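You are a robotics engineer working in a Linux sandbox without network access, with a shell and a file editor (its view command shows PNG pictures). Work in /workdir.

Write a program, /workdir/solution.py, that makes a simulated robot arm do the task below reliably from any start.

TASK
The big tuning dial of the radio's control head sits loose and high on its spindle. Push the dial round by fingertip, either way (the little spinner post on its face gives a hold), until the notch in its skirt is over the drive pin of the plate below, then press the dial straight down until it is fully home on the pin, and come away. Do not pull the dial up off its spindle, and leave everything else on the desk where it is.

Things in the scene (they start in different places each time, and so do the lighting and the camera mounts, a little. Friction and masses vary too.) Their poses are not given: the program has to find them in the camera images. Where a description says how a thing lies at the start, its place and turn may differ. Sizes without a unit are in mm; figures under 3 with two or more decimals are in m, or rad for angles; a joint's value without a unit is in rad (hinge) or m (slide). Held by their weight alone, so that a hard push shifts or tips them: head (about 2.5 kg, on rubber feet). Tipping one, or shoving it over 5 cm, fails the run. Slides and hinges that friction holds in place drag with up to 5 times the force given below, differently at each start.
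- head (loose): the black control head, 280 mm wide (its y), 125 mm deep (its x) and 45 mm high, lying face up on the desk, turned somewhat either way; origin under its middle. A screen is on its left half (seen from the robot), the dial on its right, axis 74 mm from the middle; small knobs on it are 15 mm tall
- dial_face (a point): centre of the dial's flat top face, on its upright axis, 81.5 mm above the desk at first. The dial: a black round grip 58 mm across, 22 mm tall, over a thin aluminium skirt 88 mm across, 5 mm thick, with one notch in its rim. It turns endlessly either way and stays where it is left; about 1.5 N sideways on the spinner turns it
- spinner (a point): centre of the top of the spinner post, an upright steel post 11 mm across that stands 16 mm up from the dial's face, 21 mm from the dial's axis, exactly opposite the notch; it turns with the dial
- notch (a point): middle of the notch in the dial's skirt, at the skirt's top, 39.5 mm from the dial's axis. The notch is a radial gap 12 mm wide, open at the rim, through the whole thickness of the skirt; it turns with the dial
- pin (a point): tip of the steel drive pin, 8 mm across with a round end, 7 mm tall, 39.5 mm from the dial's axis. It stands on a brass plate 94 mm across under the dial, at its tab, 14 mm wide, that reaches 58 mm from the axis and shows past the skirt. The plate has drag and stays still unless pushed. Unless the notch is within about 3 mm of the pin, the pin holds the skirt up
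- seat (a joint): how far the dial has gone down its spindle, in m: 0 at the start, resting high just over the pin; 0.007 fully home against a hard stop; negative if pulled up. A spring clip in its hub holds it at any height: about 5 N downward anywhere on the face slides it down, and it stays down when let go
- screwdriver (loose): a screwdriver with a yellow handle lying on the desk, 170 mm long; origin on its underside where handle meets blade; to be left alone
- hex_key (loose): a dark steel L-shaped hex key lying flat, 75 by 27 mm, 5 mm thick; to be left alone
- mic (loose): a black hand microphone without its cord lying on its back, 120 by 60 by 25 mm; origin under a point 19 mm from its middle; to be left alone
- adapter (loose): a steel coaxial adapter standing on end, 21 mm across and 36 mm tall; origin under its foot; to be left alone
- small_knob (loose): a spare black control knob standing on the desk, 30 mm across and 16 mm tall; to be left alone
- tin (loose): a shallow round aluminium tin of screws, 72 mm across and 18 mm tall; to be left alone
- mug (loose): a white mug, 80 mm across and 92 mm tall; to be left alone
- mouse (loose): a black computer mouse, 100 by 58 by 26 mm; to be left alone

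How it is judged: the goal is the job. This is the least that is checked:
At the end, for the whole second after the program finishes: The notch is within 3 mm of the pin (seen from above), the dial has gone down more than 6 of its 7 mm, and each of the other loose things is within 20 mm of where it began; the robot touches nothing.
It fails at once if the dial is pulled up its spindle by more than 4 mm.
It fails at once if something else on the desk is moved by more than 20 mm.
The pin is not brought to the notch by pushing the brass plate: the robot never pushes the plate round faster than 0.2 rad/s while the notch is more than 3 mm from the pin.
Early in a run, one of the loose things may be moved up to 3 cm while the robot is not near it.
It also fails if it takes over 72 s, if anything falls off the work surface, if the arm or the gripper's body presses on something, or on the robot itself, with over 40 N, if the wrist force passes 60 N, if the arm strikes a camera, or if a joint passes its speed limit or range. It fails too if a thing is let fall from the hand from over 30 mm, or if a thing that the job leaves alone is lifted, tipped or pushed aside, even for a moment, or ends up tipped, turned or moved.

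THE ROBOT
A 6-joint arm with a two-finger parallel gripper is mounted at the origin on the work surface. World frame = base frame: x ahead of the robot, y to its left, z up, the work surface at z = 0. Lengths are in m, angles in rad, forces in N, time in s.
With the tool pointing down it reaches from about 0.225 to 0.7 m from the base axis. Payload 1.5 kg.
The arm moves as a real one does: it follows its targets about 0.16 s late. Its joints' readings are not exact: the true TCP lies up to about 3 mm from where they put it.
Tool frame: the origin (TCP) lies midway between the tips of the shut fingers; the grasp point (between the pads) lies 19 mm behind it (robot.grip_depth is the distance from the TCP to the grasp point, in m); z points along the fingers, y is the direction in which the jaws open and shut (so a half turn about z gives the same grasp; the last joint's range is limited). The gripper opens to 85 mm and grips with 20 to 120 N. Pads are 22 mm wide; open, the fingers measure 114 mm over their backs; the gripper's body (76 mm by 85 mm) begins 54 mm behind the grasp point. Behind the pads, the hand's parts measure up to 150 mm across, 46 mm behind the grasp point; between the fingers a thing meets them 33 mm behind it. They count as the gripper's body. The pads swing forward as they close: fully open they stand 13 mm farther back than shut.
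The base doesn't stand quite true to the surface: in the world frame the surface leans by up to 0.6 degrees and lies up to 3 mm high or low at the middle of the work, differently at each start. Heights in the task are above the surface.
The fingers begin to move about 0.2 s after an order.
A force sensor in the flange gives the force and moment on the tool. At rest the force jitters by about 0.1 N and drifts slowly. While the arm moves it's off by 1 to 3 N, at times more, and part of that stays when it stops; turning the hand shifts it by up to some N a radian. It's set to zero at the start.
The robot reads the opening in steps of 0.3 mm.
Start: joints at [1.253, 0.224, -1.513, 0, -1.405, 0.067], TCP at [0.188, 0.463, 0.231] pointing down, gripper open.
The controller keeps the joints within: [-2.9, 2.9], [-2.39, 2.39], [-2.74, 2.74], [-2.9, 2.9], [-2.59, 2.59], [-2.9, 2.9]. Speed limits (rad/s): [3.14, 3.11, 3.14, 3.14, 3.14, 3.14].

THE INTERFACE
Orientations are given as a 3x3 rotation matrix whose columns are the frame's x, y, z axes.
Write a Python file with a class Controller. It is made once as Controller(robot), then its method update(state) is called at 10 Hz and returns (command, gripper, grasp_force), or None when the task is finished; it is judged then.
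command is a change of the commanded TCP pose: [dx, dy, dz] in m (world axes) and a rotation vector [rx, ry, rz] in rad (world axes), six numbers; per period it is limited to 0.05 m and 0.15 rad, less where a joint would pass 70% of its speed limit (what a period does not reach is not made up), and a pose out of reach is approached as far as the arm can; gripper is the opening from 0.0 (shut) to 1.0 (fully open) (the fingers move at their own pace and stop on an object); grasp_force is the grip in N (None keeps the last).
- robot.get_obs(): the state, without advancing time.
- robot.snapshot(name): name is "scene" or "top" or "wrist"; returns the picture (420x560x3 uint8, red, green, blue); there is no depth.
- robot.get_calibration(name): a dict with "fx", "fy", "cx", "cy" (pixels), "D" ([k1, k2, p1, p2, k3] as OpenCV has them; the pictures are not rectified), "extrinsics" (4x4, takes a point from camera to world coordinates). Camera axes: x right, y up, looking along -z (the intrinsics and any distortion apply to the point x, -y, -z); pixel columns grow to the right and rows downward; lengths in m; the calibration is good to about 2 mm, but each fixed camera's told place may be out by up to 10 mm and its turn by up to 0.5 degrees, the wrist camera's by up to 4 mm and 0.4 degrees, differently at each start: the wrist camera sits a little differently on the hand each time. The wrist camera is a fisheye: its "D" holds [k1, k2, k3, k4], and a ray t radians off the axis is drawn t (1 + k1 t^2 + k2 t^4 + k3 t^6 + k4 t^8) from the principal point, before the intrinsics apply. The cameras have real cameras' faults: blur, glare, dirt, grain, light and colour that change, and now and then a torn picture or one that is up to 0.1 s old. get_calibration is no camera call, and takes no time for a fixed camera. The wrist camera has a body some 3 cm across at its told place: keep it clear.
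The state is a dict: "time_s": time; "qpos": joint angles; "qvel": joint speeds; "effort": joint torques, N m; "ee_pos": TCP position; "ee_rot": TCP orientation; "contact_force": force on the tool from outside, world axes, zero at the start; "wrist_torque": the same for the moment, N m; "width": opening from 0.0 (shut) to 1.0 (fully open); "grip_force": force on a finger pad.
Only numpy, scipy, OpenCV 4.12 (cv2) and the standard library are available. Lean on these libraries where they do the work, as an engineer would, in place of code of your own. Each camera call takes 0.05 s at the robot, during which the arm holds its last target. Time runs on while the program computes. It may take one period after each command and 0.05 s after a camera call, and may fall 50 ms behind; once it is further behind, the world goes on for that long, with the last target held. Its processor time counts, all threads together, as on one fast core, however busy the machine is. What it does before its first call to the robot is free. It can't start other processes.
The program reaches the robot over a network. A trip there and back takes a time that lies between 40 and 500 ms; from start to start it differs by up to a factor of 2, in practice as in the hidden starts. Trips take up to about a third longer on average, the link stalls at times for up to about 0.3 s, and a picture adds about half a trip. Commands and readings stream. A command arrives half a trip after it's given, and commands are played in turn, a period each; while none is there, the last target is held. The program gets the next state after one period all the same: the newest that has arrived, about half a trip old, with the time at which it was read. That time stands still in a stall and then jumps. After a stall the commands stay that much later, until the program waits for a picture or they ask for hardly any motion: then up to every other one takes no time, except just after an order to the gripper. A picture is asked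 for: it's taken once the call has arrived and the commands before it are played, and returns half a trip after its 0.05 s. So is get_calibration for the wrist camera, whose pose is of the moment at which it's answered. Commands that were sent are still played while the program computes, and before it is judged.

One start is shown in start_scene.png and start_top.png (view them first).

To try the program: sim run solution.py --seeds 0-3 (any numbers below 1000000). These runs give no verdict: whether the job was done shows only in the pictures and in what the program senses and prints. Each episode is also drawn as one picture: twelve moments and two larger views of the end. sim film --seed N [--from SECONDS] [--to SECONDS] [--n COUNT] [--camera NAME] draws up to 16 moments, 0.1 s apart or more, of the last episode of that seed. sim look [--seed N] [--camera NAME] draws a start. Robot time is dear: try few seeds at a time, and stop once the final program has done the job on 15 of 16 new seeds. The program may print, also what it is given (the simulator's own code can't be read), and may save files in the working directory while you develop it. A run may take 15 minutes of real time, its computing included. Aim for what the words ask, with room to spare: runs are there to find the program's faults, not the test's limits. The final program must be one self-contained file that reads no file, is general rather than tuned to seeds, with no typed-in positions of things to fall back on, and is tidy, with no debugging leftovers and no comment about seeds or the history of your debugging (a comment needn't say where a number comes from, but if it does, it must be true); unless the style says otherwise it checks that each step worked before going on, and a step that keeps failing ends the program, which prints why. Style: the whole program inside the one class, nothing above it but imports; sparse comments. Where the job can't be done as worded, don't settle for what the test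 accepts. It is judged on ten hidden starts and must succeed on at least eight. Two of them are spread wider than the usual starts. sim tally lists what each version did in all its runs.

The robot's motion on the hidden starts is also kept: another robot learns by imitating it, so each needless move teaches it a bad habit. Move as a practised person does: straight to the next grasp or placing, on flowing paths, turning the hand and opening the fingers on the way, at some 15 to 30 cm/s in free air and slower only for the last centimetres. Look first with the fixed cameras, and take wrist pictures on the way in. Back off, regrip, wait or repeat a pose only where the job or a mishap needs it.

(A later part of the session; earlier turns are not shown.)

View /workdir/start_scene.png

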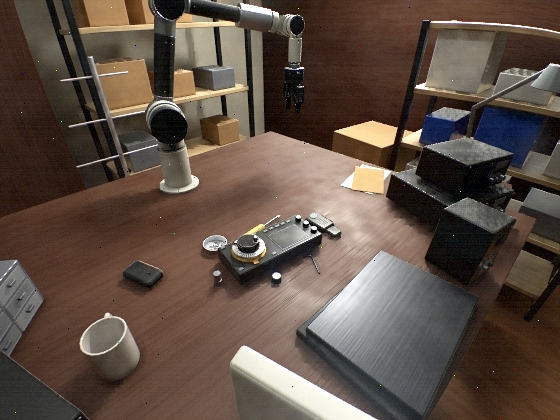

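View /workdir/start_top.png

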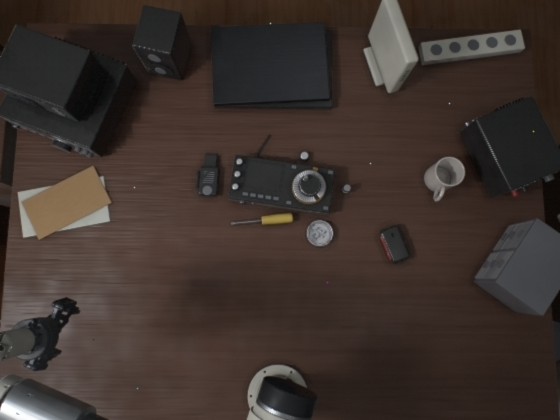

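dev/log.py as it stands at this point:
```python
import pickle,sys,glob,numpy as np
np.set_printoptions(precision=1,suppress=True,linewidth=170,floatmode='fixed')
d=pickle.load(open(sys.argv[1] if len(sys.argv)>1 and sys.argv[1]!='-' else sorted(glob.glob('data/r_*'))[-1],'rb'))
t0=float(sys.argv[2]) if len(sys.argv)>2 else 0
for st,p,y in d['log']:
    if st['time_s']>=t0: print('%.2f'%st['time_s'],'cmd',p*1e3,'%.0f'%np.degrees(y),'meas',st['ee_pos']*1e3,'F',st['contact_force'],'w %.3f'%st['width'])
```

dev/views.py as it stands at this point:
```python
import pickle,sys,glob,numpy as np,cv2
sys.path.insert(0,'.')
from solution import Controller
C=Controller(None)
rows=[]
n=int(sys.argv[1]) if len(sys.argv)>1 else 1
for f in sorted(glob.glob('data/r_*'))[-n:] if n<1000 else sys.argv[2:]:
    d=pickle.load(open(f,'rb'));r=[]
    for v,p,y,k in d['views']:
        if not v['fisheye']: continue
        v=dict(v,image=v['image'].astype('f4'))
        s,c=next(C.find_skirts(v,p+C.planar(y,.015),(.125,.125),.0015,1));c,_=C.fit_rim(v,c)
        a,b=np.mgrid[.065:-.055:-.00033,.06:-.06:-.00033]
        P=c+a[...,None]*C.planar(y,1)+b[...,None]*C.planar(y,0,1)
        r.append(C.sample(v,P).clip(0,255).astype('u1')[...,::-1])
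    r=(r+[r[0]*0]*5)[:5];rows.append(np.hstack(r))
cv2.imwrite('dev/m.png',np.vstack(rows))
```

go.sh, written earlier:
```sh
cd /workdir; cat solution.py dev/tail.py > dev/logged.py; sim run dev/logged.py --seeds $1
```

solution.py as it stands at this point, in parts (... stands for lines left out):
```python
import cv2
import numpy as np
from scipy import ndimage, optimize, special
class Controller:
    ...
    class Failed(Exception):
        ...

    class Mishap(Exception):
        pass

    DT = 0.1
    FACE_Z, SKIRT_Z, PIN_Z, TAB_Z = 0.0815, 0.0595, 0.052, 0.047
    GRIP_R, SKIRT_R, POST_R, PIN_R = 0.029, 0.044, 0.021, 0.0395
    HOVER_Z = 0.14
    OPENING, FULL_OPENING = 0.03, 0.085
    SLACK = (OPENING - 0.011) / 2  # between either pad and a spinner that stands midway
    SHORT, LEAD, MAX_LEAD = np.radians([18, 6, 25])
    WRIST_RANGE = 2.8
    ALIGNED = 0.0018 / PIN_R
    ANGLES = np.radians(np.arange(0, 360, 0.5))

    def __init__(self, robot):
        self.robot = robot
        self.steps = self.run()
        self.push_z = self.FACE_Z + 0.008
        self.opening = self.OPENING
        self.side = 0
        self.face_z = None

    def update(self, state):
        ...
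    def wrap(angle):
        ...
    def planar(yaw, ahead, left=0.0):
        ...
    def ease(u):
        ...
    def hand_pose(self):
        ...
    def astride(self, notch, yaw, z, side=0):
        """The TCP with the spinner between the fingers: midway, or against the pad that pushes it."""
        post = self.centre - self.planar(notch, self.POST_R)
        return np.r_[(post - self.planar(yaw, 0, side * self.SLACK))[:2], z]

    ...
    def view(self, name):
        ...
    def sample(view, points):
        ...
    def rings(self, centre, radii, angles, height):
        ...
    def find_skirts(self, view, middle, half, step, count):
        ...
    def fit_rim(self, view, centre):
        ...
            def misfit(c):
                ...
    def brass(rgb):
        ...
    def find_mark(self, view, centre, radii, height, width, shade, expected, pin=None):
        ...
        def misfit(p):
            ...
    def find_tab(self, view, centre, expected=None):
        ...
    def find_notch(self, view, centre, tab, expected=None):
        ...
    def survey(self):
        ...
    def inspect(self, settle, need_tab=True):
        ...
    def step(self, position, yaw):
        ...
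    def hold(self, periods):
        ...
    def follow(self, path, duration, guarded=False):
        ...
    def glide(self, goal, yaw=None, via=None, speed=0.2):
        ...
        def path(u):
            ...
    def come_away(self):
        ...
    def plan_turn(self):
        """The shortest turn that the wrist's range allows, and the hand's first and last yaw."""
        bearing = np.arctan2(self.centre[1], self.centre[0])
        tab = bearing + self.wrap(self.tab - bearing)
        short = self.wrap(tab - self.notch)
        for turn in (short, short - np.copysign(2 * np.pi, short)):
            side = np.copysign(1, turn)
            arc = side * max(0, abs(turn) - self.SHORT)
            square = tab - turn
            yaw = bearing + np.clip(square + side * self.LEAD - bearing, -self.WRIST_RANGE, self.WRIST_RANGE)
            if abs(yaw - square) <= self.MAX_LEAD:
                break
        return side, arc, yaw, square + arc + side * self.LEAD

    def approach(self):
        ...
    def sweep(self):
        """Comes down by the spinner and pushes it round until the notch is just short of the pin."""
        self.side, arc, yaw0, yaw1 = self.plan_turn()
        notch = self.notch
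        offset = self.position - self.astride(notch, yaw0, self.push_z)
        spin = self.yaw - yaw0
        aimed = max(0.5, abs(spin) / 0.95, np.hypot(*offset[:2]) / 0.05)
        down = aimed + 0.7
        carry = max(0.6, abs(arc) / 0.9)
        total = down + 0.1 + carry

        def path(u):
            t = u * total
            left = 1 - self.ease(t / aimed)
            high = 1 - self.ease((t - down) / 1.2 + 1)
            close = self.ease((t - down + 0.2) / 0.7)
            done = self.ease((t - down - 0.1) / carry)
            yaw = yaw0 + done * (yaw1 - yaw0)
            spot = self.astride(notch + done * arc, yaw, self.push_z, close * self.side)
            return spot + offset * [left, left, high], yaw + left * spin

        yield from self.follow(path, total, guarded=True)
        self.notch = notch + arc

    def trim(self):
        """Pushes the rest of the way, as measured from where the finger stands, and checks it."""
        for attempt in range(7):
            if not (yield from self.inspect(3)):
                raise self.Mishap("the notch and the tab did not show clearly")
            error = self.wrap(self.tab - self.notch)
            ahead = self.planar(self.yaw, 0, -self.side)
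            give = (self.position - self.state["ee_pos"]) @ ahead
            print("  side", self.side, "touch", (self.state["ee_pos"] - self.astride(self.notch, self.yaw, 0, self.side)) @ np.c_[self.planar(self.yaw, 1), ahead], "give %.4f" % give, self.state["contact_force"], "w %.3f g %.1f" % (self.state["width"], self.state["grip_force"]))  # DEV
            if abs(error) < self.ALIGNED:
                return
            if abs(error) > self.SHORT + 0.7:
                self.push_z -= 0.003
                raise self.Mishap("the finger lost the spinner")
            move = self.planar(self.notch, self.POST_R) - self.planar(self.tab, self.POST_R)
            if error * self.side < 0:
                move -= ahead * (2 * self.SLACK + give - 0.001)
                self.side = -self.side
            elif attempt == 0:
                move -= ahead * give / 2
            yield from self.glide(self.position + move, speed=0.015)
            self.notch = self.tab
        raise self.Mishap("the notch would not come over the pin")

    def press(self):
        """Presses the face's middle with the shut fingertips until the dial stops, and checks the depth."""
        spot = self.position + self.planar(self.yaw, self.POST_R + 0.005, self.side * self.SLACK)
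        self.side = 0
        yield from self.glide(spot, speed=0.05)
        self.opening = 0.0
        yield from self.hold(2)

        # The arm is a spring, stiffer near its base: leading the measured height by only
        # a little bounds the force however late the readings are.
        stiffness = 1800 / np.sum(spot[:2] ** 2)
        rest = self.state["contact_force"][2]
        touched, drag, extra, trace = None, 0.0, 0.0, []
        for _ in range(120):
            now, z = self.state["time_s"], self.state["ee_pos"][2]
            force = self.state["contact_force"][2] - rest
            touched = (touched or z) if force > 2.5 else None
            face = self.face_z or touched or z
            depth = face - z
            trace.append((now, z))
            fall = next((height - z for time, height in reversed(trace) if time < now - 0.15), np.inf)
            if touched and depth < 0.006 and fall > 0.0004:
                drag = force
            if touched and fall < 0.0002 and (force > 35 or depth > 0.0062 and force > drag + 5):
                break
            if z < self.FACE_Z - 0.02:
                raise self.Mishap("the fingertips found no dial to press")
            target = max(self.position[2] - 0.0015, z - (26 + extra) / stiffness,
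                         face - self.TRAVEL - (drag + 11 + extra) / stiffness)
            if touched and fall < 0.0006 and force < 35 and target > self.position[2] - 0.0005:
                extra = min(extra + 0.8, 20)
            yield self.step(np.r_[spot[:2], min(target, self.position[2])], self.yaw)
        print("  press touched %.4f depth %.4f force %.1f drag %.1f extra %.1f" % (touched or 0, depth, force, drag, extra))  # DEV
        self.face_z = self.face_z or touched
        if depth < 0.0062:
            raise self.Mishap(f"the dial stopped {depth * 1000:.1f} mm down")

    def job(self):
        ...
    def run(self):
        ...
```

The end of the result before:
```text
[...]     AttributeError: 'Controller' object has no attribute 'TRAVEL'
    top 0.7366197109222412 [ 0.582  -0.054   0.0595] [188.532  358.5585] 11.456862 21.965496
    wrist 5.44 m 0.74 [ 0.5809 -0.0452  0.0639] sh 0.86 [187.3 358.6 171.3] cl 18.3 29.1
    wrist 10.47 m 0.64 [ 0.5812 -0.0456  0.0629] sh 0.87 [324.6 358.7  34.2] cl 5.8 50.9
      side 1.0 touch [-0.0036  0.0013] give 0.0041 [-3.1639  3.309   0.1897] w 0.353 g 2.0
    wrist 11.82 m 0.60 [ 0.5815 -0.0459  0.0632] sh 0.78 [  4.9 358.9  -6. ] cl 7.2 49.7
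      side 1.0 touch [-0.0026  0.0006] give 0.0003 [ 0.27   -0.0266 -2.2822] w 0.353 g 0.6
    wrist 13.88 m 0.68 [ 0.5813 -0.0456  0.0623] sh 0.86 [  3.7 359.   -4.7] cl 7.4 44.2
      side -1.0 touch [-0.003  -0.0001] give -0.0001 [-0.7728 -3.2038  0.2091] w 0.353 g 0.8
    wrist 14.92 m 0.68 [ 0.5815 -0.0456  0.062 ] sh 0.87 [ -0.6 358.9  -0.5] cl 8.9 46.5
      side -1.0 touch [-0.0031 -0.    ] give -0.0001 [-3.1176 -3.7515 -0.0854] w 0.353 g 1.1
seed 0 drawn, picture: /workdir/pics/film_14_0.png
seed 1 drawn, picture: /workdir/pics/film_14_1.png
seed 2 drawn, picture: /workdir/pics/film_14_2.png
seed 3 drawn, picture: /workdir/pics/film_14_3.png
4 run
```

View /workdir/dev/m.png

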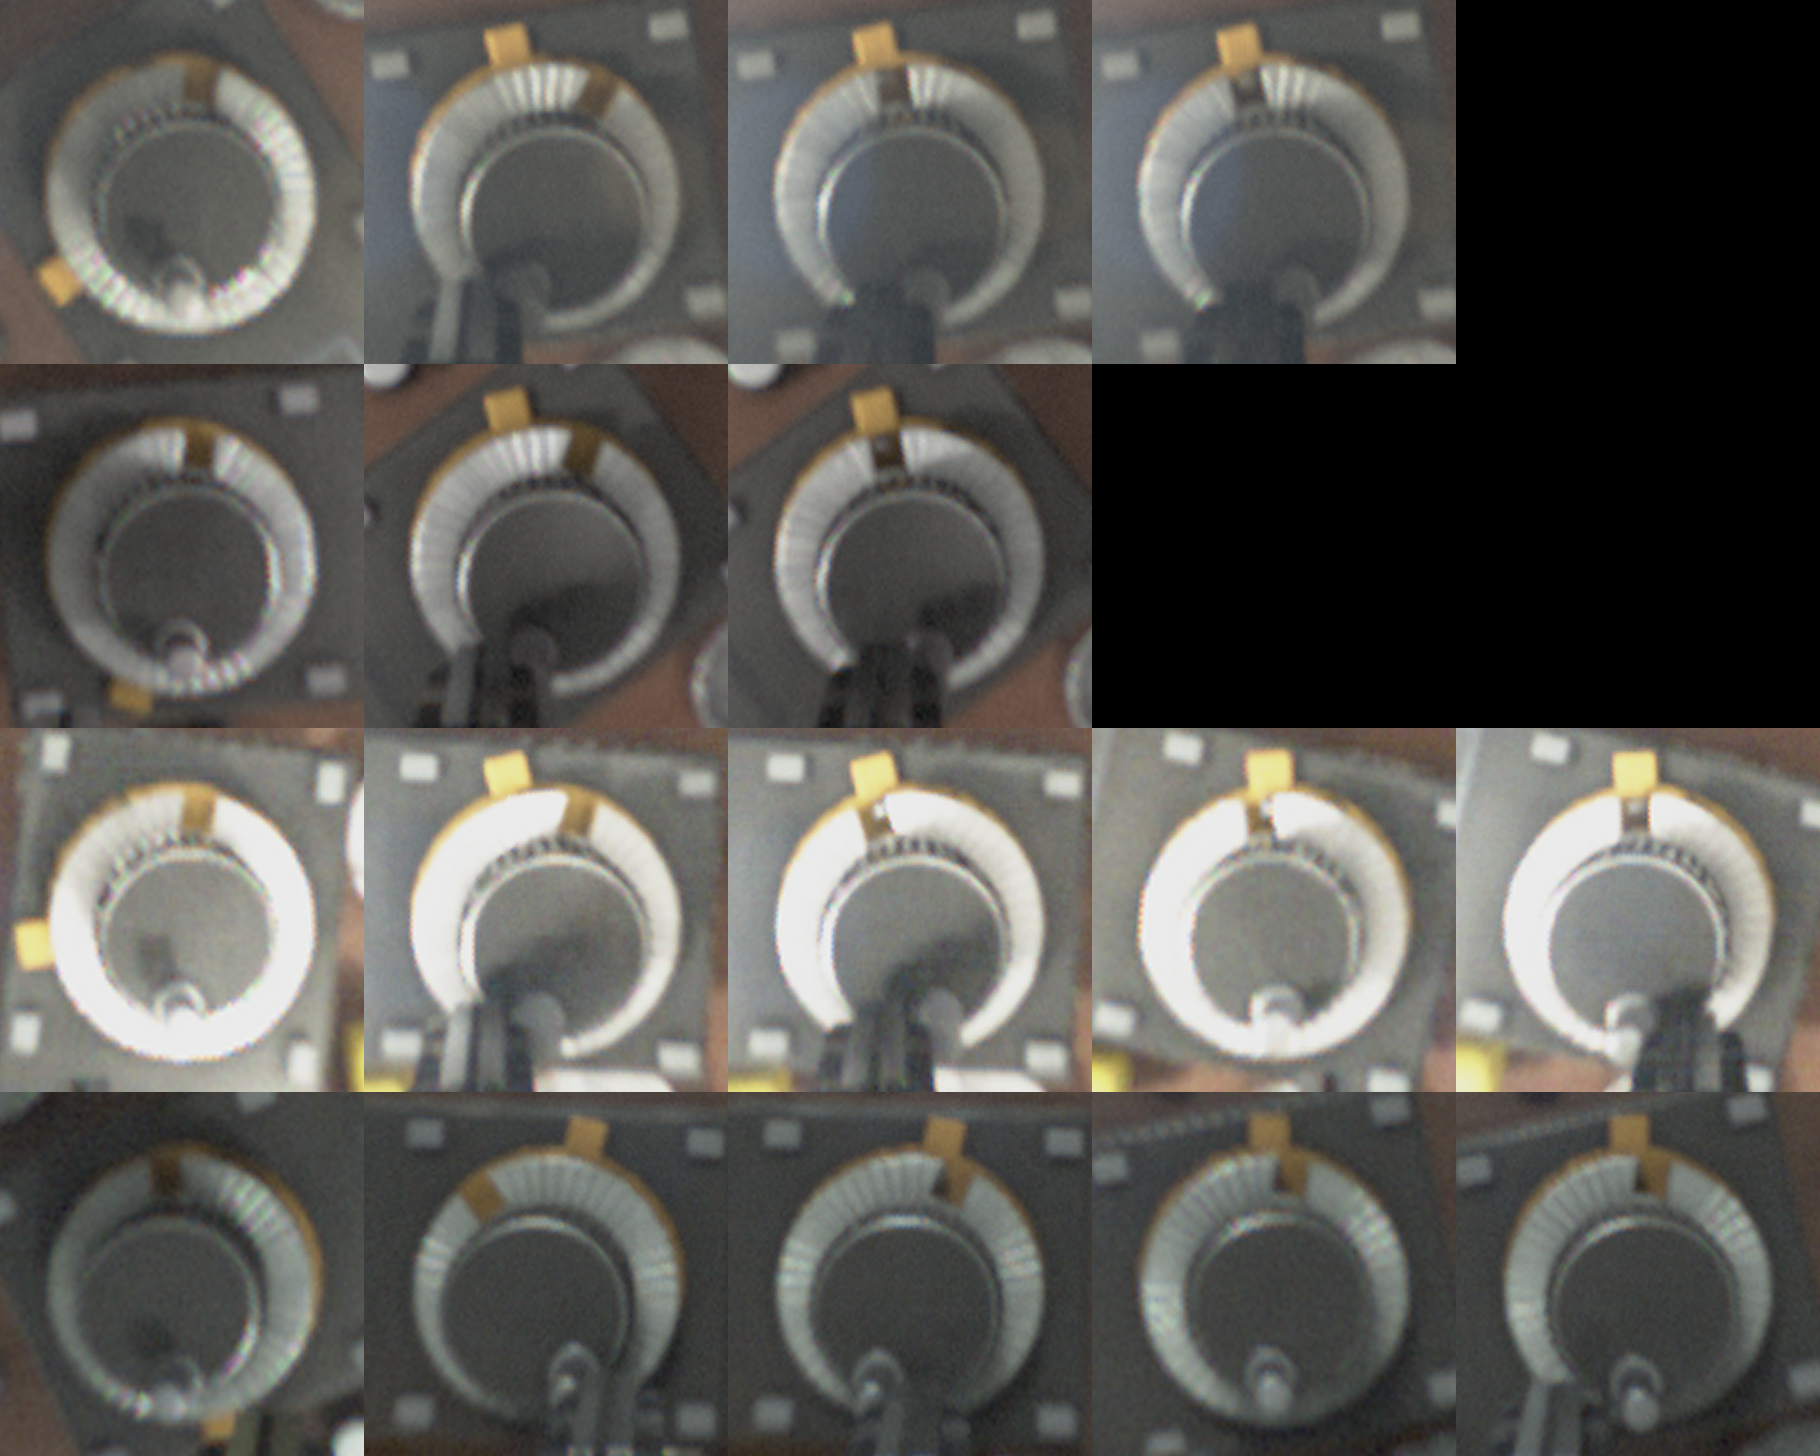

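```bash
cd /workdir; python3 - <<'E'
s=open('solution.py').read()
def rep(a,b):
    global s
    assert s.count(a)==1,a
    s=s.replace(a,b)
rep("    HOVER_Z = 0.14\n","    POST_HALF, TRAVEL = 0.0055, 0.007\n    HOVER_Z = 0.14\n")
rep("(OPENING - 0.011) / 2 ","OPENING / 2 - POST_HALF ")
i,j=s.index("            move = self.planar(self.notch"),s.index("            self.notch = self.tab\n")
s=s[:i]+'''            goal = self.state["ee_pos"] + self.planar(self.notch, self.POST_R) - self.planar(self.tab, self.POST_R)
            goal -= self.planar(self.yaw, self.POST_HALF * abs(error))  # the spinner rolls on the pad
            if error * self.side < 0:
                goal -= ahead * 2 * self.SLACK
                self.side = -self.side
            elif attempt > 0:
                goal += ahead * give
            yield from self.glide(np.r_[goal[:2], self.push_z], speed=0.012)
'''+s[j:]
open('solution.py','w').write(s)
E
cat > dev/lint.py <<'E'
import re,sys
sys.path.insert(0,'.')
from solution import Controller
s=open('solution.py').read()
print('undefined:',{a for a in re.findall(r'self\.(\w+)',s) if not hasattr(Controller,a) and not re.search(r'self\.%s\b[\w, .]* = '%a,s)})
E
python3 dev/lint.py; sh dev/go.sh 3; python3 dev/log.py - 6.3
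```

```text
undefined: set()
seed 3: ran (18.45 s, 0.17 s of it while the program computed)
  peaks (forces smoothed over 0.04 s; joint_speed as a share of its limit): {'wrist_N': 24.06, 'joint_speed': 0.41}
  printed:
    top 0.7366197109222412 [ 0.582  -0.054   0.0595] [188.532  358.5585] 11.456862 21.965496
    wrist 5.44 m 0.74 [ 0.5809 -0.0452  0.0639] sh 0.86 [187.3 358.6 171.3] cl 18.3 29.1
    wrist 10.47 m 0.64 [ 0.5812 -0.0456  0.0629] sh 0.87 [324.6 358.7  34.2] cl 5.8 50.9
      side 1.0 touch [-0.0036  0.0013] give 0.0041 [-3.1639  3.309   0.1897] w 0.353 g 2.0
    wrist 12.03 m 0.63 [ 0.5814 -0.0458  0.0628] sh 0.92 [358.9 359.    0.1] cl 7.8 50.4
      side 1.0 touch [-0.0069  0.0007] give 0.0003 [ 1.3961 -0.6075 -0.4151] w 0.353 g 0.6
      press touched 0.0788 depth 0.0072 force 17.2 drag 10.4 extra 1.6
    The dial is home.
    /workdir/data/r_179921759968.pkl
seed 3 drawn, picture: /workdir/pics/film_15_3.png
1 run
6.36 cmd [601.7 -42.6  93.5] -165 meas [601.9 -43.0 119.4] F [-2.0 -0.4 -0.6] w 0.353
6.45 cmd [601.6 -42.1  90.6] -165 meas [601.9 -42.6 113.8] F [-2.1 -1.2 -0.0] w 0.353
6.56 cmd [601.2 -40.9  89.5] -165 meas [601.8 -42.4 107.4] F [-2.3 -0.8  0.2] w 0.353
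6.65 cmd [600.8 -39.1  89.5] -165 meas [601.8 -42.4 102.3] F [-2.0 -0.3 -0.1] w 0.353
6.73 cmd [600.2 -37.0  89.5] -164 meas [601.7 -42.3  98.1] F [-1.9 -0.6 -0.1] w 0.353
6.86 cmd [599.4 -34.8  89.5] -163 meas [601.7 -42.1  93.2] F [-2.4 -0.7 -0.8] w 0.353
6.95 cmd [598.5 -32.7  89.5] -161 meas [601.5 -41.4  91.1] F [-2.4 -1.1 -0.7] w 0.353
7.03 cmd [597.6 -31.2  89.5] -158 meas [601.2 -40.3  90.2] F [-2.2 -1.7 -0.3] w 0.353
7.15 cmd [596.6 -30.1  89.5] -154 meas [600.4 -38.2  89.0] F [-1.4 -1.3 -1.0] w 0.353
7.25 cmd [595.4 -28.9  89.5] -149 meas [599.4 -36.1  87.7] F [-1.6 -1.6 -0.3] w 0.353
7.32 cmd [593.9 -27.6  89.5] -144 meas [598.6 -34.7  86.8] F [-2.5 -1.4 -1.0] w 0.353
7.46 cmd [592.0 -26.4  89.5] -139 meas [597.6 -32.1  87.1] F [-1.5 -2.5 -2.0] w 0.353
7.55 cmd [590.0 -25.3  89.5] -133 meas [596.8 -30.9  87.2] F [-0.7 -2.9 -2.6] w 0.353
7.64 cmd [587.6 -24.4  89.5] -126 meas [596.0 -29.9  87.2] F [-1.2 -2.8 -1.9] w 0.353
7.71 cmd [585.0 -23.7  89.5] -119 meas [595.3 -29.2  87.2] F [-1.2 -2.9 -1.6] w 0.353
7.86 cmd [582.3 -23.3  89.5] -112 meas [593.0 -27.4  87.2] F [-1.6 -3.6 -1.5] w 0.353
7.95 cmd [579.4 -23.3  89.5] -105 meas [591.3 -26.3  87.2] F [-1.4 -2.7 -1.0] w 0.353
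8.06 cmd [576.5 -23.7  89.5] -97 meas [589.1 -25.2  87.2] F [-1.1 -3.5 -1.4] w 0.353
8.16 cmd [573.7 -24.4  89.5] -89 meas [586.7 -24.3  87.2] F [-1.2 -3.5 -1.5] w 0.353
8.26 cmd [571.0 -25.6  89.5] -82 meas [584.2 -23.6  87.3] F [-2.0 -2.6 -0.9] w 0.353
8.33 cmd [568.5 -27.0  89.5] -74 meas [582.2 -23.3  87.3] F [-0.3 -3.5 -1.2] w 0.353
8.44 cmd [566.2 -28.8  89.5] -67 meas [579.3 -23.2  87.4] F [-0.4 -3.1 -0.8] w 0.353
8.54 cmd [564.2 -30.8  89.5] -60 meas [576.5 -23.3  87.5] F [ 0.3 -3.5 -1.0] w 0.353
8.63 cmd [562.6 -32.9  89.5] -53 meas [574.0 -23.3  87.5] F [-0.2 -2.8 -0.7] w 0.353
8.75 cmd [561.3 -35.1  89.5] -46 meas [570.9 -23.4  87.6] F [ 0.1 -2.7 -1.2] w 0.353
8.86 cmd [560.3 -37.3  89.5] -40 meas [568.3 -23.5  87.7] F [ 0.3 -2.6 -1.3] w 0.353
8.93 cmd [559.6 -39.4  89.5] -34 meas [566.7 -24.3  87.7] F [ 1.4 -2.8 -0.8] w 0.353
9.03 cmd [559.1 -41.3  89.5] -29 meas [564.7 -26.1  87.7] F [ 1.4 -1.4 -1.2] w 0.353
9.15 cmd [558.9 -43.1  89.5] -25 meas [562.7 -28.5  87.7] F [ 1.1 -2.1 -1.0] w 0.353
9.24 cmd [558.8 -44.6  89.5] -21 meas [561.4 -30.4  87.7] F [ 0.6 -1.2 -0.7] w 0.353
9.33 cmd [558.8 -45.8  89.5] -18 meas [560.4 -32.2  87.7] F [ 0.0 -1.4 -1.1] w 0.353
9.43 cmd [558.8 -46.7  89.5] -15 meas [559.6 -34.2  87.7] F [-0.5  0.4 -0.3] w 0.353
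9.54 cmd [558.8 -47.3  89.5] -14 meas [558.9 -36.2  87.7] F [0.3 0.5 0.2] w 0.353
9.66 cmd [558.9 -47.5  89.5] -13 meas [558.5 -38.1  87.7] F [-0.7  1.6  0.3] w 0.353
9.72 cmd [558.9 -47.5  89.5] -13 meas [558.4 -39.1  87.6] F [-0.6  1.7  0.3] w 0.353
9.84 cmd [558.9 -47.5  89.5] -13 meas [558.3 -40.4  87.6] F [-1.7  2.4  0.3] w 0.353
9.96 cmd [558.9 -47.5  89.5] -13 meas [558.2 -41.4  87.6] F [-2.1  2.7  0.6] w 0.353
10.06 cmd [558.6 -47.7  89.5] -13 meas [558.1 -42.2  87.6] F [-2.7  4.3  0.6] w 0.353
10.57 cmd [557.9 -48.3  89.5] -13 meas [558.0 -43.1  87.6] F [-3.2  3.4  0.2] w 0.353
10.68 cmd [556.8 -49.2  89.5] -13 meas [558.0 -43.1  87.6] F [-3.1  3.3  0.2] w 0.353
10.78 cmd [555.6 -50.2  89.5] -13 meas [558.0 -43.1  87.6] F [-3.2  3.3  0.1] w 0.353
10.88 cmd [554.3 -51.3  89.5] -13 meas [558.0 -43.1  87.7] F [-2.8  3.5 -0.4] w 0.353
10.98 cmd [553.0 -52.3  89.5] -13 meas [557.3 -43.7  87.7] F [-2.3  2.8 -0.9] w 0.353
11.08 cmd [552.0 -53.2  89.5] -13 meas [556.3 -44.8  87.8] F [-0.8  2.0 -2.6] w 0.353
11.18 cmd [551.2 -53.8  89.5] -13 meas [556.1 -46.8  88.5] F [-0.5  0.9 -2.3] w 0.353
11.26 cmd [551.0 -54.0  89.5] -13 meas [555.5 -48.7  89.2] F [-0.2  0.2 -2.6] w 0.353
11.37 cmd [551.0 -54.0  89.5] -13 meas [554.4 -50.8  89.8] F [ 0.7  0.0 -1.6] w 0.353
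11.47 cmd [551.0 -54.0  89.5] -13 meas [553.3 -52.2  90.1] F [ 0.8 -0.3 -2.2] w 0.353
11.56 cmd [551.0 -54.0  89.5] -13 meas [552.5 -53.0  90.3] F [ 1.3 -0.5 -1.5] w 0.353
11.68 cmd [553.0 -53.8  89.5] -13 meas [551.7 -53.6  90.3] F [ 1.3 -0.8 -1.0] w 0.353
12.13 cmd [558.1 -53.2  89.5] -13 meas [551.2 -53.8  90.2] F [ 1.5 -0.5 -0.3] w 0.353
12.23 cmd [564.7 -52.4  89.5] -13 meas [551.2 -53.8  90.1] F [ 1.3 -0.7 -0.1] w 0.353
12.33 cmd [571.3 -51.7  89.5] -13 meas [551.2 -53.8  90.1] F [ 1.5 -0.6 -0.3] w 0.353
12.43 cmd [576.4 -51.1  89.5] -13 meas [551.3 -53.8  90.2] F [ 0.6 -0.4 -1.0] w 0.353
12.53 cmd [578.5 -50.8  89.5] -13 meas [555.5 -54.0  91.0] F [-0.4 -1.7 -0.3] w 0.353
12.62 cmd [578.5 -50.8  89.5] -13 meas [561.5 -54.2  91.3] F [-0.4 -2.3 -0.8] w 0.353
12.72 cmd [578.5 -50.8  89.5] -13 meas [568.0 -54.4  90.6] F [-0.0 -1.7 -0.5] w 0.353
12.82 cmd [578.5 -50.8  88.0] -13 meas [573.6 -53.4  90.0] F [-0.2 -1.8 -0.7] w 0.353
12.93 cmd [578.5 -50.8  86.5] -13 meas [577.2 -52.1  89.7] F [ 0.3 -1.5 -1.1] w 0.353
12.99 cmd [578.5 -50.8  85.0] -13 meas [578.0 -51.6  89.7] F [-0.0 -1.8 -1.2] w 0.353
13.13 cmd [578.5 -50.8  85.0] -13 meas [578.3 -50.9  89.9] F [-0.3 -2.1 -0.8] w 0.182
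13.22 cmd [578.5 -50.8  84.7] -13 meas [578.3 -50.7  89.6] F [-0.4 -2.0 -0.6] w 0.023
13.32 cmd [578.5 -50.8  83.7] -13 meas [578.0 -50.6  88.6] F [-0.5 -2.1 -0.4] w 0.000
13.42 cmd [578.5 -50.8  82.6] -13 meas [577.9 -50.6  87.5] F [-0.3 -2.0 -0.7] w 0.000
13.51 cmd [578.5 -50.8  82.0] -13 meas [578.8 -50.6  86.9] F [ 0.2 -1.5 -0.4] w 0.000
13.63 cmd [578.5 -50.8  81.8] -13 meas [579.5 -50.6  86.7] F [ 0.2 -1.4 -0.6] w 0.000
13.73 cmd [578.5 -50.8  81.4] -13 meas [580.1 -50.6  86.3] F [-0.3 -2.0 -0.4] w 0.000
13.82 cmd [578.5 -50.8  80.3] -13 meas [580.0 -50.6  85.2] F [ 0.2 -2.2  0.1] w 0.000
13.93 cmd [578.5 -50.8  78.8] -13 meas [579.2 -50.6  83.6] F [ 0.1 -1.5 -0.4] w 0.000
14.03 cmd [578.5 -50.8  77.9] -13 meas [578.9 -50.6  82.8] F [-0.2 -1.5 -0.1] w 0.000
14.13 cmd [578.5 -50.8  77.5] -13 meas [578.8 -50.6  82.4] F [-0.2 -1.4 -0.3] w 0.000
14.23 cmd [578.5 -50.8  76.7] -13 meas [578.8 -50.6  81.6] F [ 0.2 -1.6 -0.4] w 0.000
14.32 cmd [578.5 -50.8  75.5] -13 meas [578.7 -50.6  80.3] F [ 0.1 -1.6 -0.4] w 0.000
14.43 cmd [578.5 -50.8  74.1] -13 meas [578.6 -50.6  79.0] F [ 0.5 -1.9 -0.1] w 0.000
14.53 cmd [578.5 -50.8  73.9] -13 meas [578.7 -50.6  78.8] F [-1.5 -1.7  5.1] w 0.000
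14.63 cmd [578.5 -50.8  73.9] -13 meas [578.8 -50.6  78.8] F [-3.4 -1.6  7.0] w 0.000
14.71 cmd [578.5 -50.8  73.4] -13 meas [578.8 -50.6  78.5] F [-4.4 -1.2  9.9] w 0.000
14.83 cmd [578.5 -50.8  71.9] -13 meas [578.8 -50.6  76.9] F [-3.7 -2.0  9.8] w 0.000
14.93 cmd [578.5 -50.8  71.0] -13 meas [578.8 -50.6  76.2] F [-3.3 -1.6  9.8] w 0.000
14.93 cmd [578.5 -50.8  71.0] -13 meas [578.8 -50.6  76.2] F [-3.3 -1.6  9.8] w 0.000
14.93 cmd [578.5 -50.8  71.0] -13 meas [578.8 -50.6  76.2] F [-3.3 -1.6  9.8] w 0.000
15.22 cmd [578.5 -50.8  69.7] -13 meas [578.8 -50.6  74.9] F [-3.5 -1.7 10.2] w 0.000
15.33 cmd [578.5 -50.8  68.9] -13 meas [578.8 -50.6  74.1] F [-3.1 -1.3  9.9] w 0.000
15.41 cmd [578.5 -50.8  68.5] -13 meas [578.8 -50.6  73.7] F [-3.2 -1.5 10.1] w 0.000
15.53 cmd [578.5 -50.8  67.9] -13 meas [578.8 -50.6  73.1] F [-2.8 -1.5  9.7] w 0.000
15.63 cmd [578.5 -50.8  67.5] -13 meas [578.8 -50.6  72.4] F [-2.8 -1.3 10.4] w 0.000
15.72 cmd [578.5 -50.8  67.5] -13 meas [578.8 -50.6  71.7] F [-2.8 -1.5 12.5] w 0.000
15.83 cmd [578.5 -50.8  67.5] -13 meas [578.8 -50.7  71.6] F [-3.0 -0.2 15.8] w 0.000
15.93 cmd [578.5 -50.8  68.8] -13 meas [578.9 -50.7  71.6] F [-4.8  0.0 16.4] w 0.000
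16.02 cmd [578.5 -50.8  72.4] -13 meas [578.9 -50.7  71.5] F [-6.0 -0.4 21.7] w 0.000
16.13 cmd [578.5 -50.8  78.3] -13 meas [579.0 -50.7  71.5] F [-6.4 -0.2 22.6] w 0.000
16.18 cmd [578.5 -50.8  86.5] -13 meas [579.0 -50.7  71.5] F [-6.5 -0.4 22.5] w 0.000
16.31 cmd [578.5 -50.8  96.6] -13 meas [579.0 -50.7  71.5] F [-6.5 -0.1 22.5] w 0.000
16.43 cmd [578.5 -50.8 108.0] -13 meas [579.0 -50.7  71.5] F [-6.8 -0.1 22.7] w 0.000
16.51 cmd [578.5 -50.8 119.5] -13 meas [578.7 -50.7  71.6] F [-1.2 -0.5 14.9] w 0.000
16.63 cmd [578.5 -50.8 129.8] -13 meas [575.4 -50.6  74.0] F [-0.9 -1.9 -1.1] w 0.000
16.73 cmd [578.5 -50.8 137.2] -13 meas [575.5 -50.6  83.9] F [-0.1 -2.3 -1.6] w 0.000
16.83 cmd [578.5 -50.8 140.0] -13 meas [577.4 -50.7  97.8] F [ 1.0 -0.8 -1.8] w 0.000
16.93 cmd [578.5 -50.8 140.0] -13 meas [578.3 -50.7 111.0] F [-0.2 -0.6 -0.6] w 0.000
```

```bash
cd /workdir; python3 - <<'E'
s=open('solution.py').read()
def rep(a,b):
    global s
    assert s.count(a)==1,a
    s=s.replace(a,b)
rep("    SHORT, LEAD, MAX_LEAD = np.radians([18, 6, 25])\n","    INSET = 0.003  # the spinner works its way inwards along the pad\n    SHORT, MAX_SLANT = np.radians([13, 22])\n")
rep("self.FACE_Z + 0.008","self.FACE_Z + 0.006")
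rep("(post - self.planar(yaw, 0, side * self.SLACK))","(post + self.planar(yaw, self.INSET, -side * self.SLACK))")
rep("square + side * self.LEAD - bearing","square - bearing")
rep("self.MAX_LEAD","self.MAX_SLANT")
rep("square + arc + side * self.LEAD","square + arc")
rep("offset = self.position - self.astride(notch, yaw0, self.push_z)","sag = 0.002  # the arm overshoots a descent, and must not rise again while it pushes\n        offset = self.position - self.astride(notch, yaw0, self.push_z + sag)")
rep("yaw, self.push_z, close * self.side)","yaw, self.push_z + sag * (1 - done), close * self.side)")
rep('''        spot = self.position + self.planar(self.yaw, self.POST_R + 0.005, self.side * self.SLACK)
''','''        inward = (self.centre - self.position) @ self.planar(self.yaw, 1) + 0.006
        spot = self.position + self.planar(self.yaw, inward, self.side * self.SLACK)
''')
rep("        self.opening = 0.0\n        yield from self.hold(2)\n","        self.opening = 0.0\n")
rep('''        rest = self.state["contact_force"][2]
        touched, drag, extra, trace = None, 0.0, 0.0, []
''','''        touched, drag, extra, trace, unloaded = None, 0.0, 0.0, [], []
''')
rep('''            force = self.state["contact_force"][2] - rest
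            touched = (touched or z) if force > 2.5 else None
''','''            if not unloaded or z > spot[2] - 0.0005:
                unloaded.append(self.state["contact_force"][2])
            force = self.state["contact_force"][2] - np.median(unloaded[-5:])
            touched = (touched or z) if force > 3 else None
''')
open('solution.py','w').write(s)
E
python3 dev/lint.py; sh dev/go.sh 100-104;  python3 dev/views.py 5
```

View /workdir/dev/m.png

```text
undefined: set()
seed 100: ran (18.17 s, 0.09 s of it while the program computed)
  peaks (forces smoothed over 0.04 s; joint_speed as a share of its limit): {'wrist_N': 22.15, 'joint_speed': 0.42}
  printed:
    top 0.756742000579834 [ 0.532  -0.03    0.0595] [203.5248  27.6331] 9.26301 11.205164
    wrist 5.28 m 0.72 [ 0.54   -0.0133  0.0633] sh 0.83 [ 201.8   26.6 -175.1] cl 17.8 38.8
    wrist 10.61 m 0.57 [ 0.5364 -0.0151  0.0629] sh 0.82 [ 7.2 28.3 21.1] cl 8.2 55.9
      side 1.0 touch [0.004 0.001] give 0.0005 [-3.7309  2.5964 -0.3143] w 0.353 g 0.8
    wrist 11.93 m 0.56 [ 0.5366 -0.0145  0.0634] sh 0.83 [29.3 28.3 -1.1] cl 8.0 53.8
      side 1.0 touch [0.002  0.0008] give 0.0002 [-2.1748  2.4821 -1.4907] w 0.353 g 0.6
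      press touched 0.0798 depth 0.0074 force 21.1 drag 10.3 extra 4.0
    The dial is home.
    /workdir/data/r_179921766186.pkl
seed 101: ran (16.33 s, 0.15 s of it while the program computed)
  peaks (forces smoothed over 0.04 s; joint_speed as a share of its limit): {'wrist_N': 19.6, 'joint_speed': 0.42}
  printed:
    top 0.7912474274635315 [ 0.46   -0.076   0.0595] [262.5309 338.3835] 5.348738 22.635477
    wrist 4.20 m 0.66 [ 0.4621 -0.0727  0.0638] sh 0.88 [259.5 338.9  79.3] cl 5.8 22.8
    wrist 7.42 m 0.56 [ 0.4605 -0.0746  0.0629] sh 0.84 [314.4 338.8  24.3] cl 4.0 35.3
      side 1.0 touch [-0.001   0.0008] give 0.0008 [ 3.6896  0.9592 -1.4709] w 0.353 g 0.9
    wrist 8.83 m 0.51 [ 0.4606 -0.0737  0.0628] sh 0.89 [340.7 338.7  -2. ] cl 5.5 32.3
      side 1.0 touch [-0.0031  0.0006] give 0.0004 [ 6.3155 -1.291   1.005 ] w 0.353 g 0.6
      press touched 0.0787 depth 0.0073 force 18.3 drag 10.0 extra 3.2
    The dial is home.
    /workdir/data/r_179921766035.pkl
seed 102: ran (20.68 s, 0.08 s of it while the program computed)
  peaks (forces smoothed over 0.04 s; joint_speed as a share of its limit): {'wrist_N': 22.54, 'joint_speed': 0.4}
  printed:
    top 0.784601092338562 [ 0.614  -0.052   0.0595] [169.4591   3.0942] 5.281402 24.255949
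    wrist 4.64 m 0.79 [ 0.6043 -0.0569  0.0576] sh 0.84 [ 166.9    4.7 -162.3] cl 6.5 23.8
    wrist 9.57 m 0.64 [ 0.6072 -0.0558  0.056 ] sh 0.79 [ 17.7   5.  -12.7] cl 7.7 18.8
      side -1.0 touch [-0.0036 -0.0006] give 0.0005 [-0.3186 -1.5144 -1.4445] w 0.353 g 0.7
    wrist 10.66 m 0.66 [ 0.6064 -0.0575  0.0555] sh 0.82 [1.3 5.1 3.8] cl 9.9 21.6
      side -1.0 touch [-0.0034 -0.0003] give -0.0002 [ 1.7433 -0.7537  0.9055] w 0.353 g 0.7
    wrist 13.13 m 0.66 [ 0.6071 -0.0573  0.0566] sh 0.84 [1.  4.6 3.6] cl 8.0 24.8
      side 1.0 touch [-0.0048  0.0013] give 0.0004 [-1.1255  2.2986  0.6407] w 0.353 g 0.8
    wrist 14.21 m 0.65 [ 0.6069 -0.0571  0.0566] sh 0.82 [ 5.1  4.6 -0.5] cl 6.9 26.8
      side 1.0 touch [-0.0049  0.0015] give 0.0003 [-1.4973  2.7559  0.581 ] w 0.353 g 0.9
      press touched 0.0783 depth 0.0072 force 18.4 drag 11.0 extra 0.8
    The dial is home.
    /workdir/data/r_179921766541.pkl
seed 103: ran (15.0 s, 0.12 s of it while the program computed)
  peaks (forces smoothed over 0.04 s; joint_speed as a share of its limit): {'wrist_N': 22.54, 'joint_speed': 0.39}
  printed:
    top 0.8083487749099731 [0.488  0.044  0.0595] [132.8544  53.9228] 9.14478 25.067005
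    wrist 3.76 m 0.80 [0.4919 0.0293 0.0628] sh 0.87 [131.8  54.8 -77. ] cl 11.5 41.7
    wrist 7.00 m 0.80 [0.4895 0.0272 0.0611] sh 0.81 [ 79.9  54.9 -25. ] cl 9.4 47.7
      side -1.0 touch [0.0005 0.0023] give 0.0007 [ 1.9704 -3.9336 -1.26  ] w 0.353 g 1.2
    wrist 8.35 m 0.81 [0.4895 0.0262 0.0609] sh 0.85 [53.2 55.1  1.8] cl 8.4 54.3
      side -1.0 touch [-0.0005  0.002 ] give 0.0001 [2.1094 0.0692 0.6528] w 0.353 g 0.6
      press touched 0.0782 depth 0.0072 force 20.0 drag 10.8 extra 3.2
    The dial is home.
    /workdir/data/r_179921765932.pkl
seed 104: ran (15.89 s, 0.1 s of it while the program computed)
  peaks (forces smoothed over 0.04 s; joint_speed as a share of its limit): {'wrist_N': 21.97, 'joint_speed': 0.42}
  printed:
    top 0.8198722004890442 [ 0.538  -0.04    0.0595] [237.1394 353.6907] 5.1017394 21.233072
    wrist 4.57 m 0.74 [ 0.5509 -0.0418  0.0647] sh 0.80 [233.8 352.3 118.5] cl 11.6 38.8
    wrist 8.56 m 0.62 [ 0.549  -0.042   0.0632] sh 0.82 [330.1 352.6  22.5] cl 5.8 43.2
      side 1.0 touch [0.0006 0.0019] give 0.0006 [-2.2868  1.796   0.2441] w 0.353 g 1.0
    wrist 9.88 m 0.61 [ 0.549  -0.0417  0.0636] sh 0.87 [353.6 352.8  -0.8] cl 7.3 47.8
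      side 1.0 touch [-0.0014  0.0015] give 0.0004 [-0.1528 -0.2517  0.7871] w 0.353 g 0.6
      press touched 0.0795 depth 0.0074 force 20.6 drag 11.1 extra 1.6
    The dial is home.
    /workdir/data/r_179921767330.pkl
seed 100 drawn, picture: /workdir/pics/film_20_100.png
seed 101 drawn, picture: /workdir/pics/film_20_101.png
seed 102 drawn, picture: /workdir/pics/film_20_102.png
seed 103 drawn, picture: /workdir/pics/film_20_103.png
seed 104 drawn, picture: /workdir/pics/film_20_104.png
5 run
```

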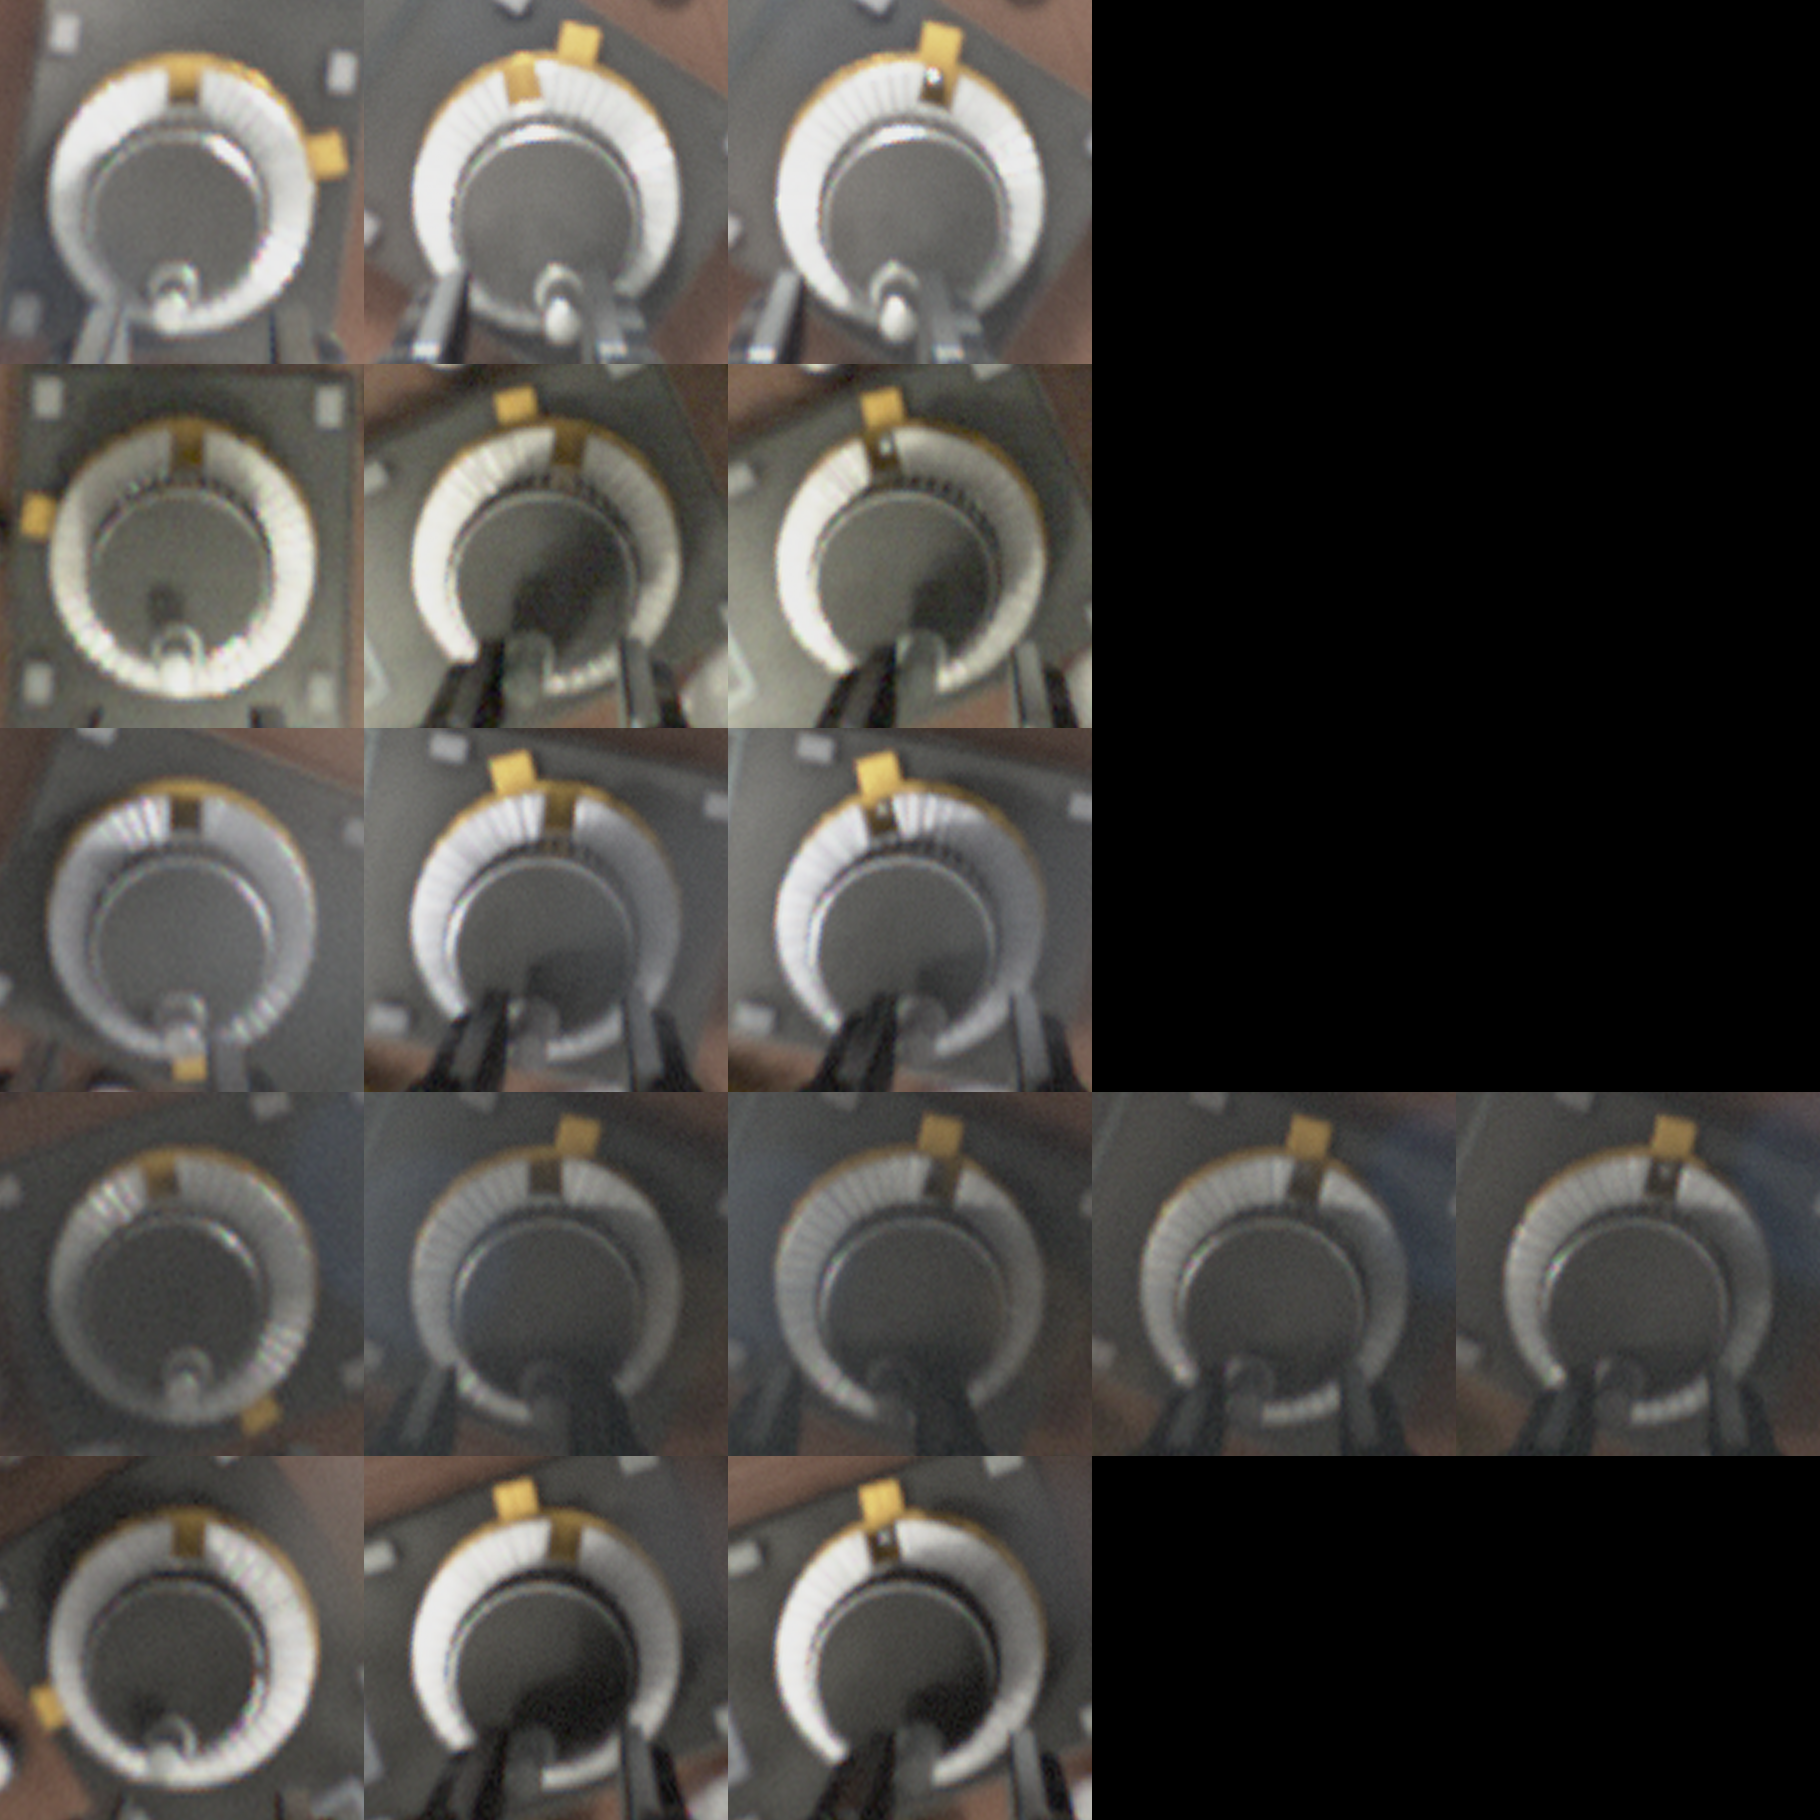

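```bash
cd /workdir; python3 - <<'E'
s=open('solution.py').read()
def rep(a,b):
    global s
    assert s.count(a)==1,a
    s=s.replace(a,b)
rep('''                goal -= ahead * 2 * self.SLACK
                self.side = -self.side
            elif attempt > 0:
                goal += ahead * give
''','''                goal -= ahead * (2 * self.SLACK + 0.0006)
                self.side = -self.side
            else:
                # The first push runs a little long as the strain of the sweep lets go.
                goal += ahead * (give if attempt else -0.0006)
''')
open('solution.py','w').write(s)
E
python3 dev/lint.py
cat solution.py dev/tail.py > dev/fault.py; cat >> dev/fault.py <<'E'
B2=Controller
class Controller(B2):
    def survey(s):
        yield from super().survey()
        s.centre=s.centre+s.planar(s.notch,0.035,0.02)
    def find_tab(s,v,c,e=None):
        a,k=super().find_tab(v,c,e)
        return (a+0.3 if s.face_z is None and v['fisheye'] else a),k
E
sim run dev/fault.py --seeds 101; python3 dev/views.py 1
```

```text
undefined: set()
seed 101: ran (28.81 s, 0.12 s of it while the program computed)
  peaks (forces smoothed over 0.04 s; joint_speed as a share of its limit): {'wrist_N': 40.8, 'joint_speed': 0.41}
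  printed:
    top 0.7912474274635315 [ 0.46   -0.076   0.0595] [262.5309 338.3835] 5.348738 22.635477
    wrist 4.31 m 0.54 [ 0.4624 -0.0732  0.0645] sh 0.83 [260.1 356.2  96.1] cl 5.2 22.4
    wrist 5.21 m 0.65 [ 0.4611 -0.0714  0.0644] sh 0.88 [259.9 355.9  96. ] cl 5.6 20.7
    wrist 8.83 m 0.60 [ 0.4602 -0.075   0.0622] sh 0.86 [328.9 356.2  27.3] cl 5.1 34.4
      side 1.0 touch [-0.0025  0.0006] give 0.0008 [ 1.9813  2.4875 -0.0357] w 0.353 g 1.2
    wrist 10.32 m 0.54 [ 0.4601 -0.074   0.0618] sh 0.86 [357.8 356.2  -1.6] cl 7.1 29.9
      side 1.0 touch [-0.0043 -0.    ] give 0.0004 [5.8894 0.0023 0.8481] w 0.353 g 0.6
      press touched 0.0787 depth 0.0034 force 37.1 drag 14.7 extra 14.4
    Mishap: the dial stopped 3.4 mm down
    wrist 17.13 m 0.74 [ 0.4594 -0.0734  0.0585] sh 0.88 [359.5 339.5 -20.1] cl 11.9 26.6
    wrist 19.65 m 0.73 [ 0.4603 -0.074   0.06  ] sh 0.77 [355.9 337.9 -18. ] cl 11.7 32.9
      side -1.0 touch [-0.0008  0.0014] give 0.0004 [ 3.4523 -6.5261  6.1394] w 0.353 g 2.8
    wrist 20.78 m 0.74 [ 0.4602 -0.074   0.0591] sh 0.88 [340.8 326.4 -14.4] cl 9.6 32.0
      side -1.0 touch [-0.0016  0.0014] give 0.0004 [ 2.1126 -6.4056  6.7772] w 0.353 g 3.0
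    wrist 21.92 m 0.74 [ 0.4601 -0.074   0.059 ] sh 0.86 [320.8 323.2   2.4] cl 5.5 37.0
      side -1.0 touch [-0.0044  0.0002] give -0.0002 [ 3.8982 -3.0294  1.6422] w 0.353 g 0.9
      press touched 0.0758 depth 0.0074 force 18.4 drag 11.1 extra 3.2
    The dial is home.
    /workdir/data/r_179921772015.pkl
seed 101 drawn, picture: /workdir/pics/film_21_101.png
1 run
```

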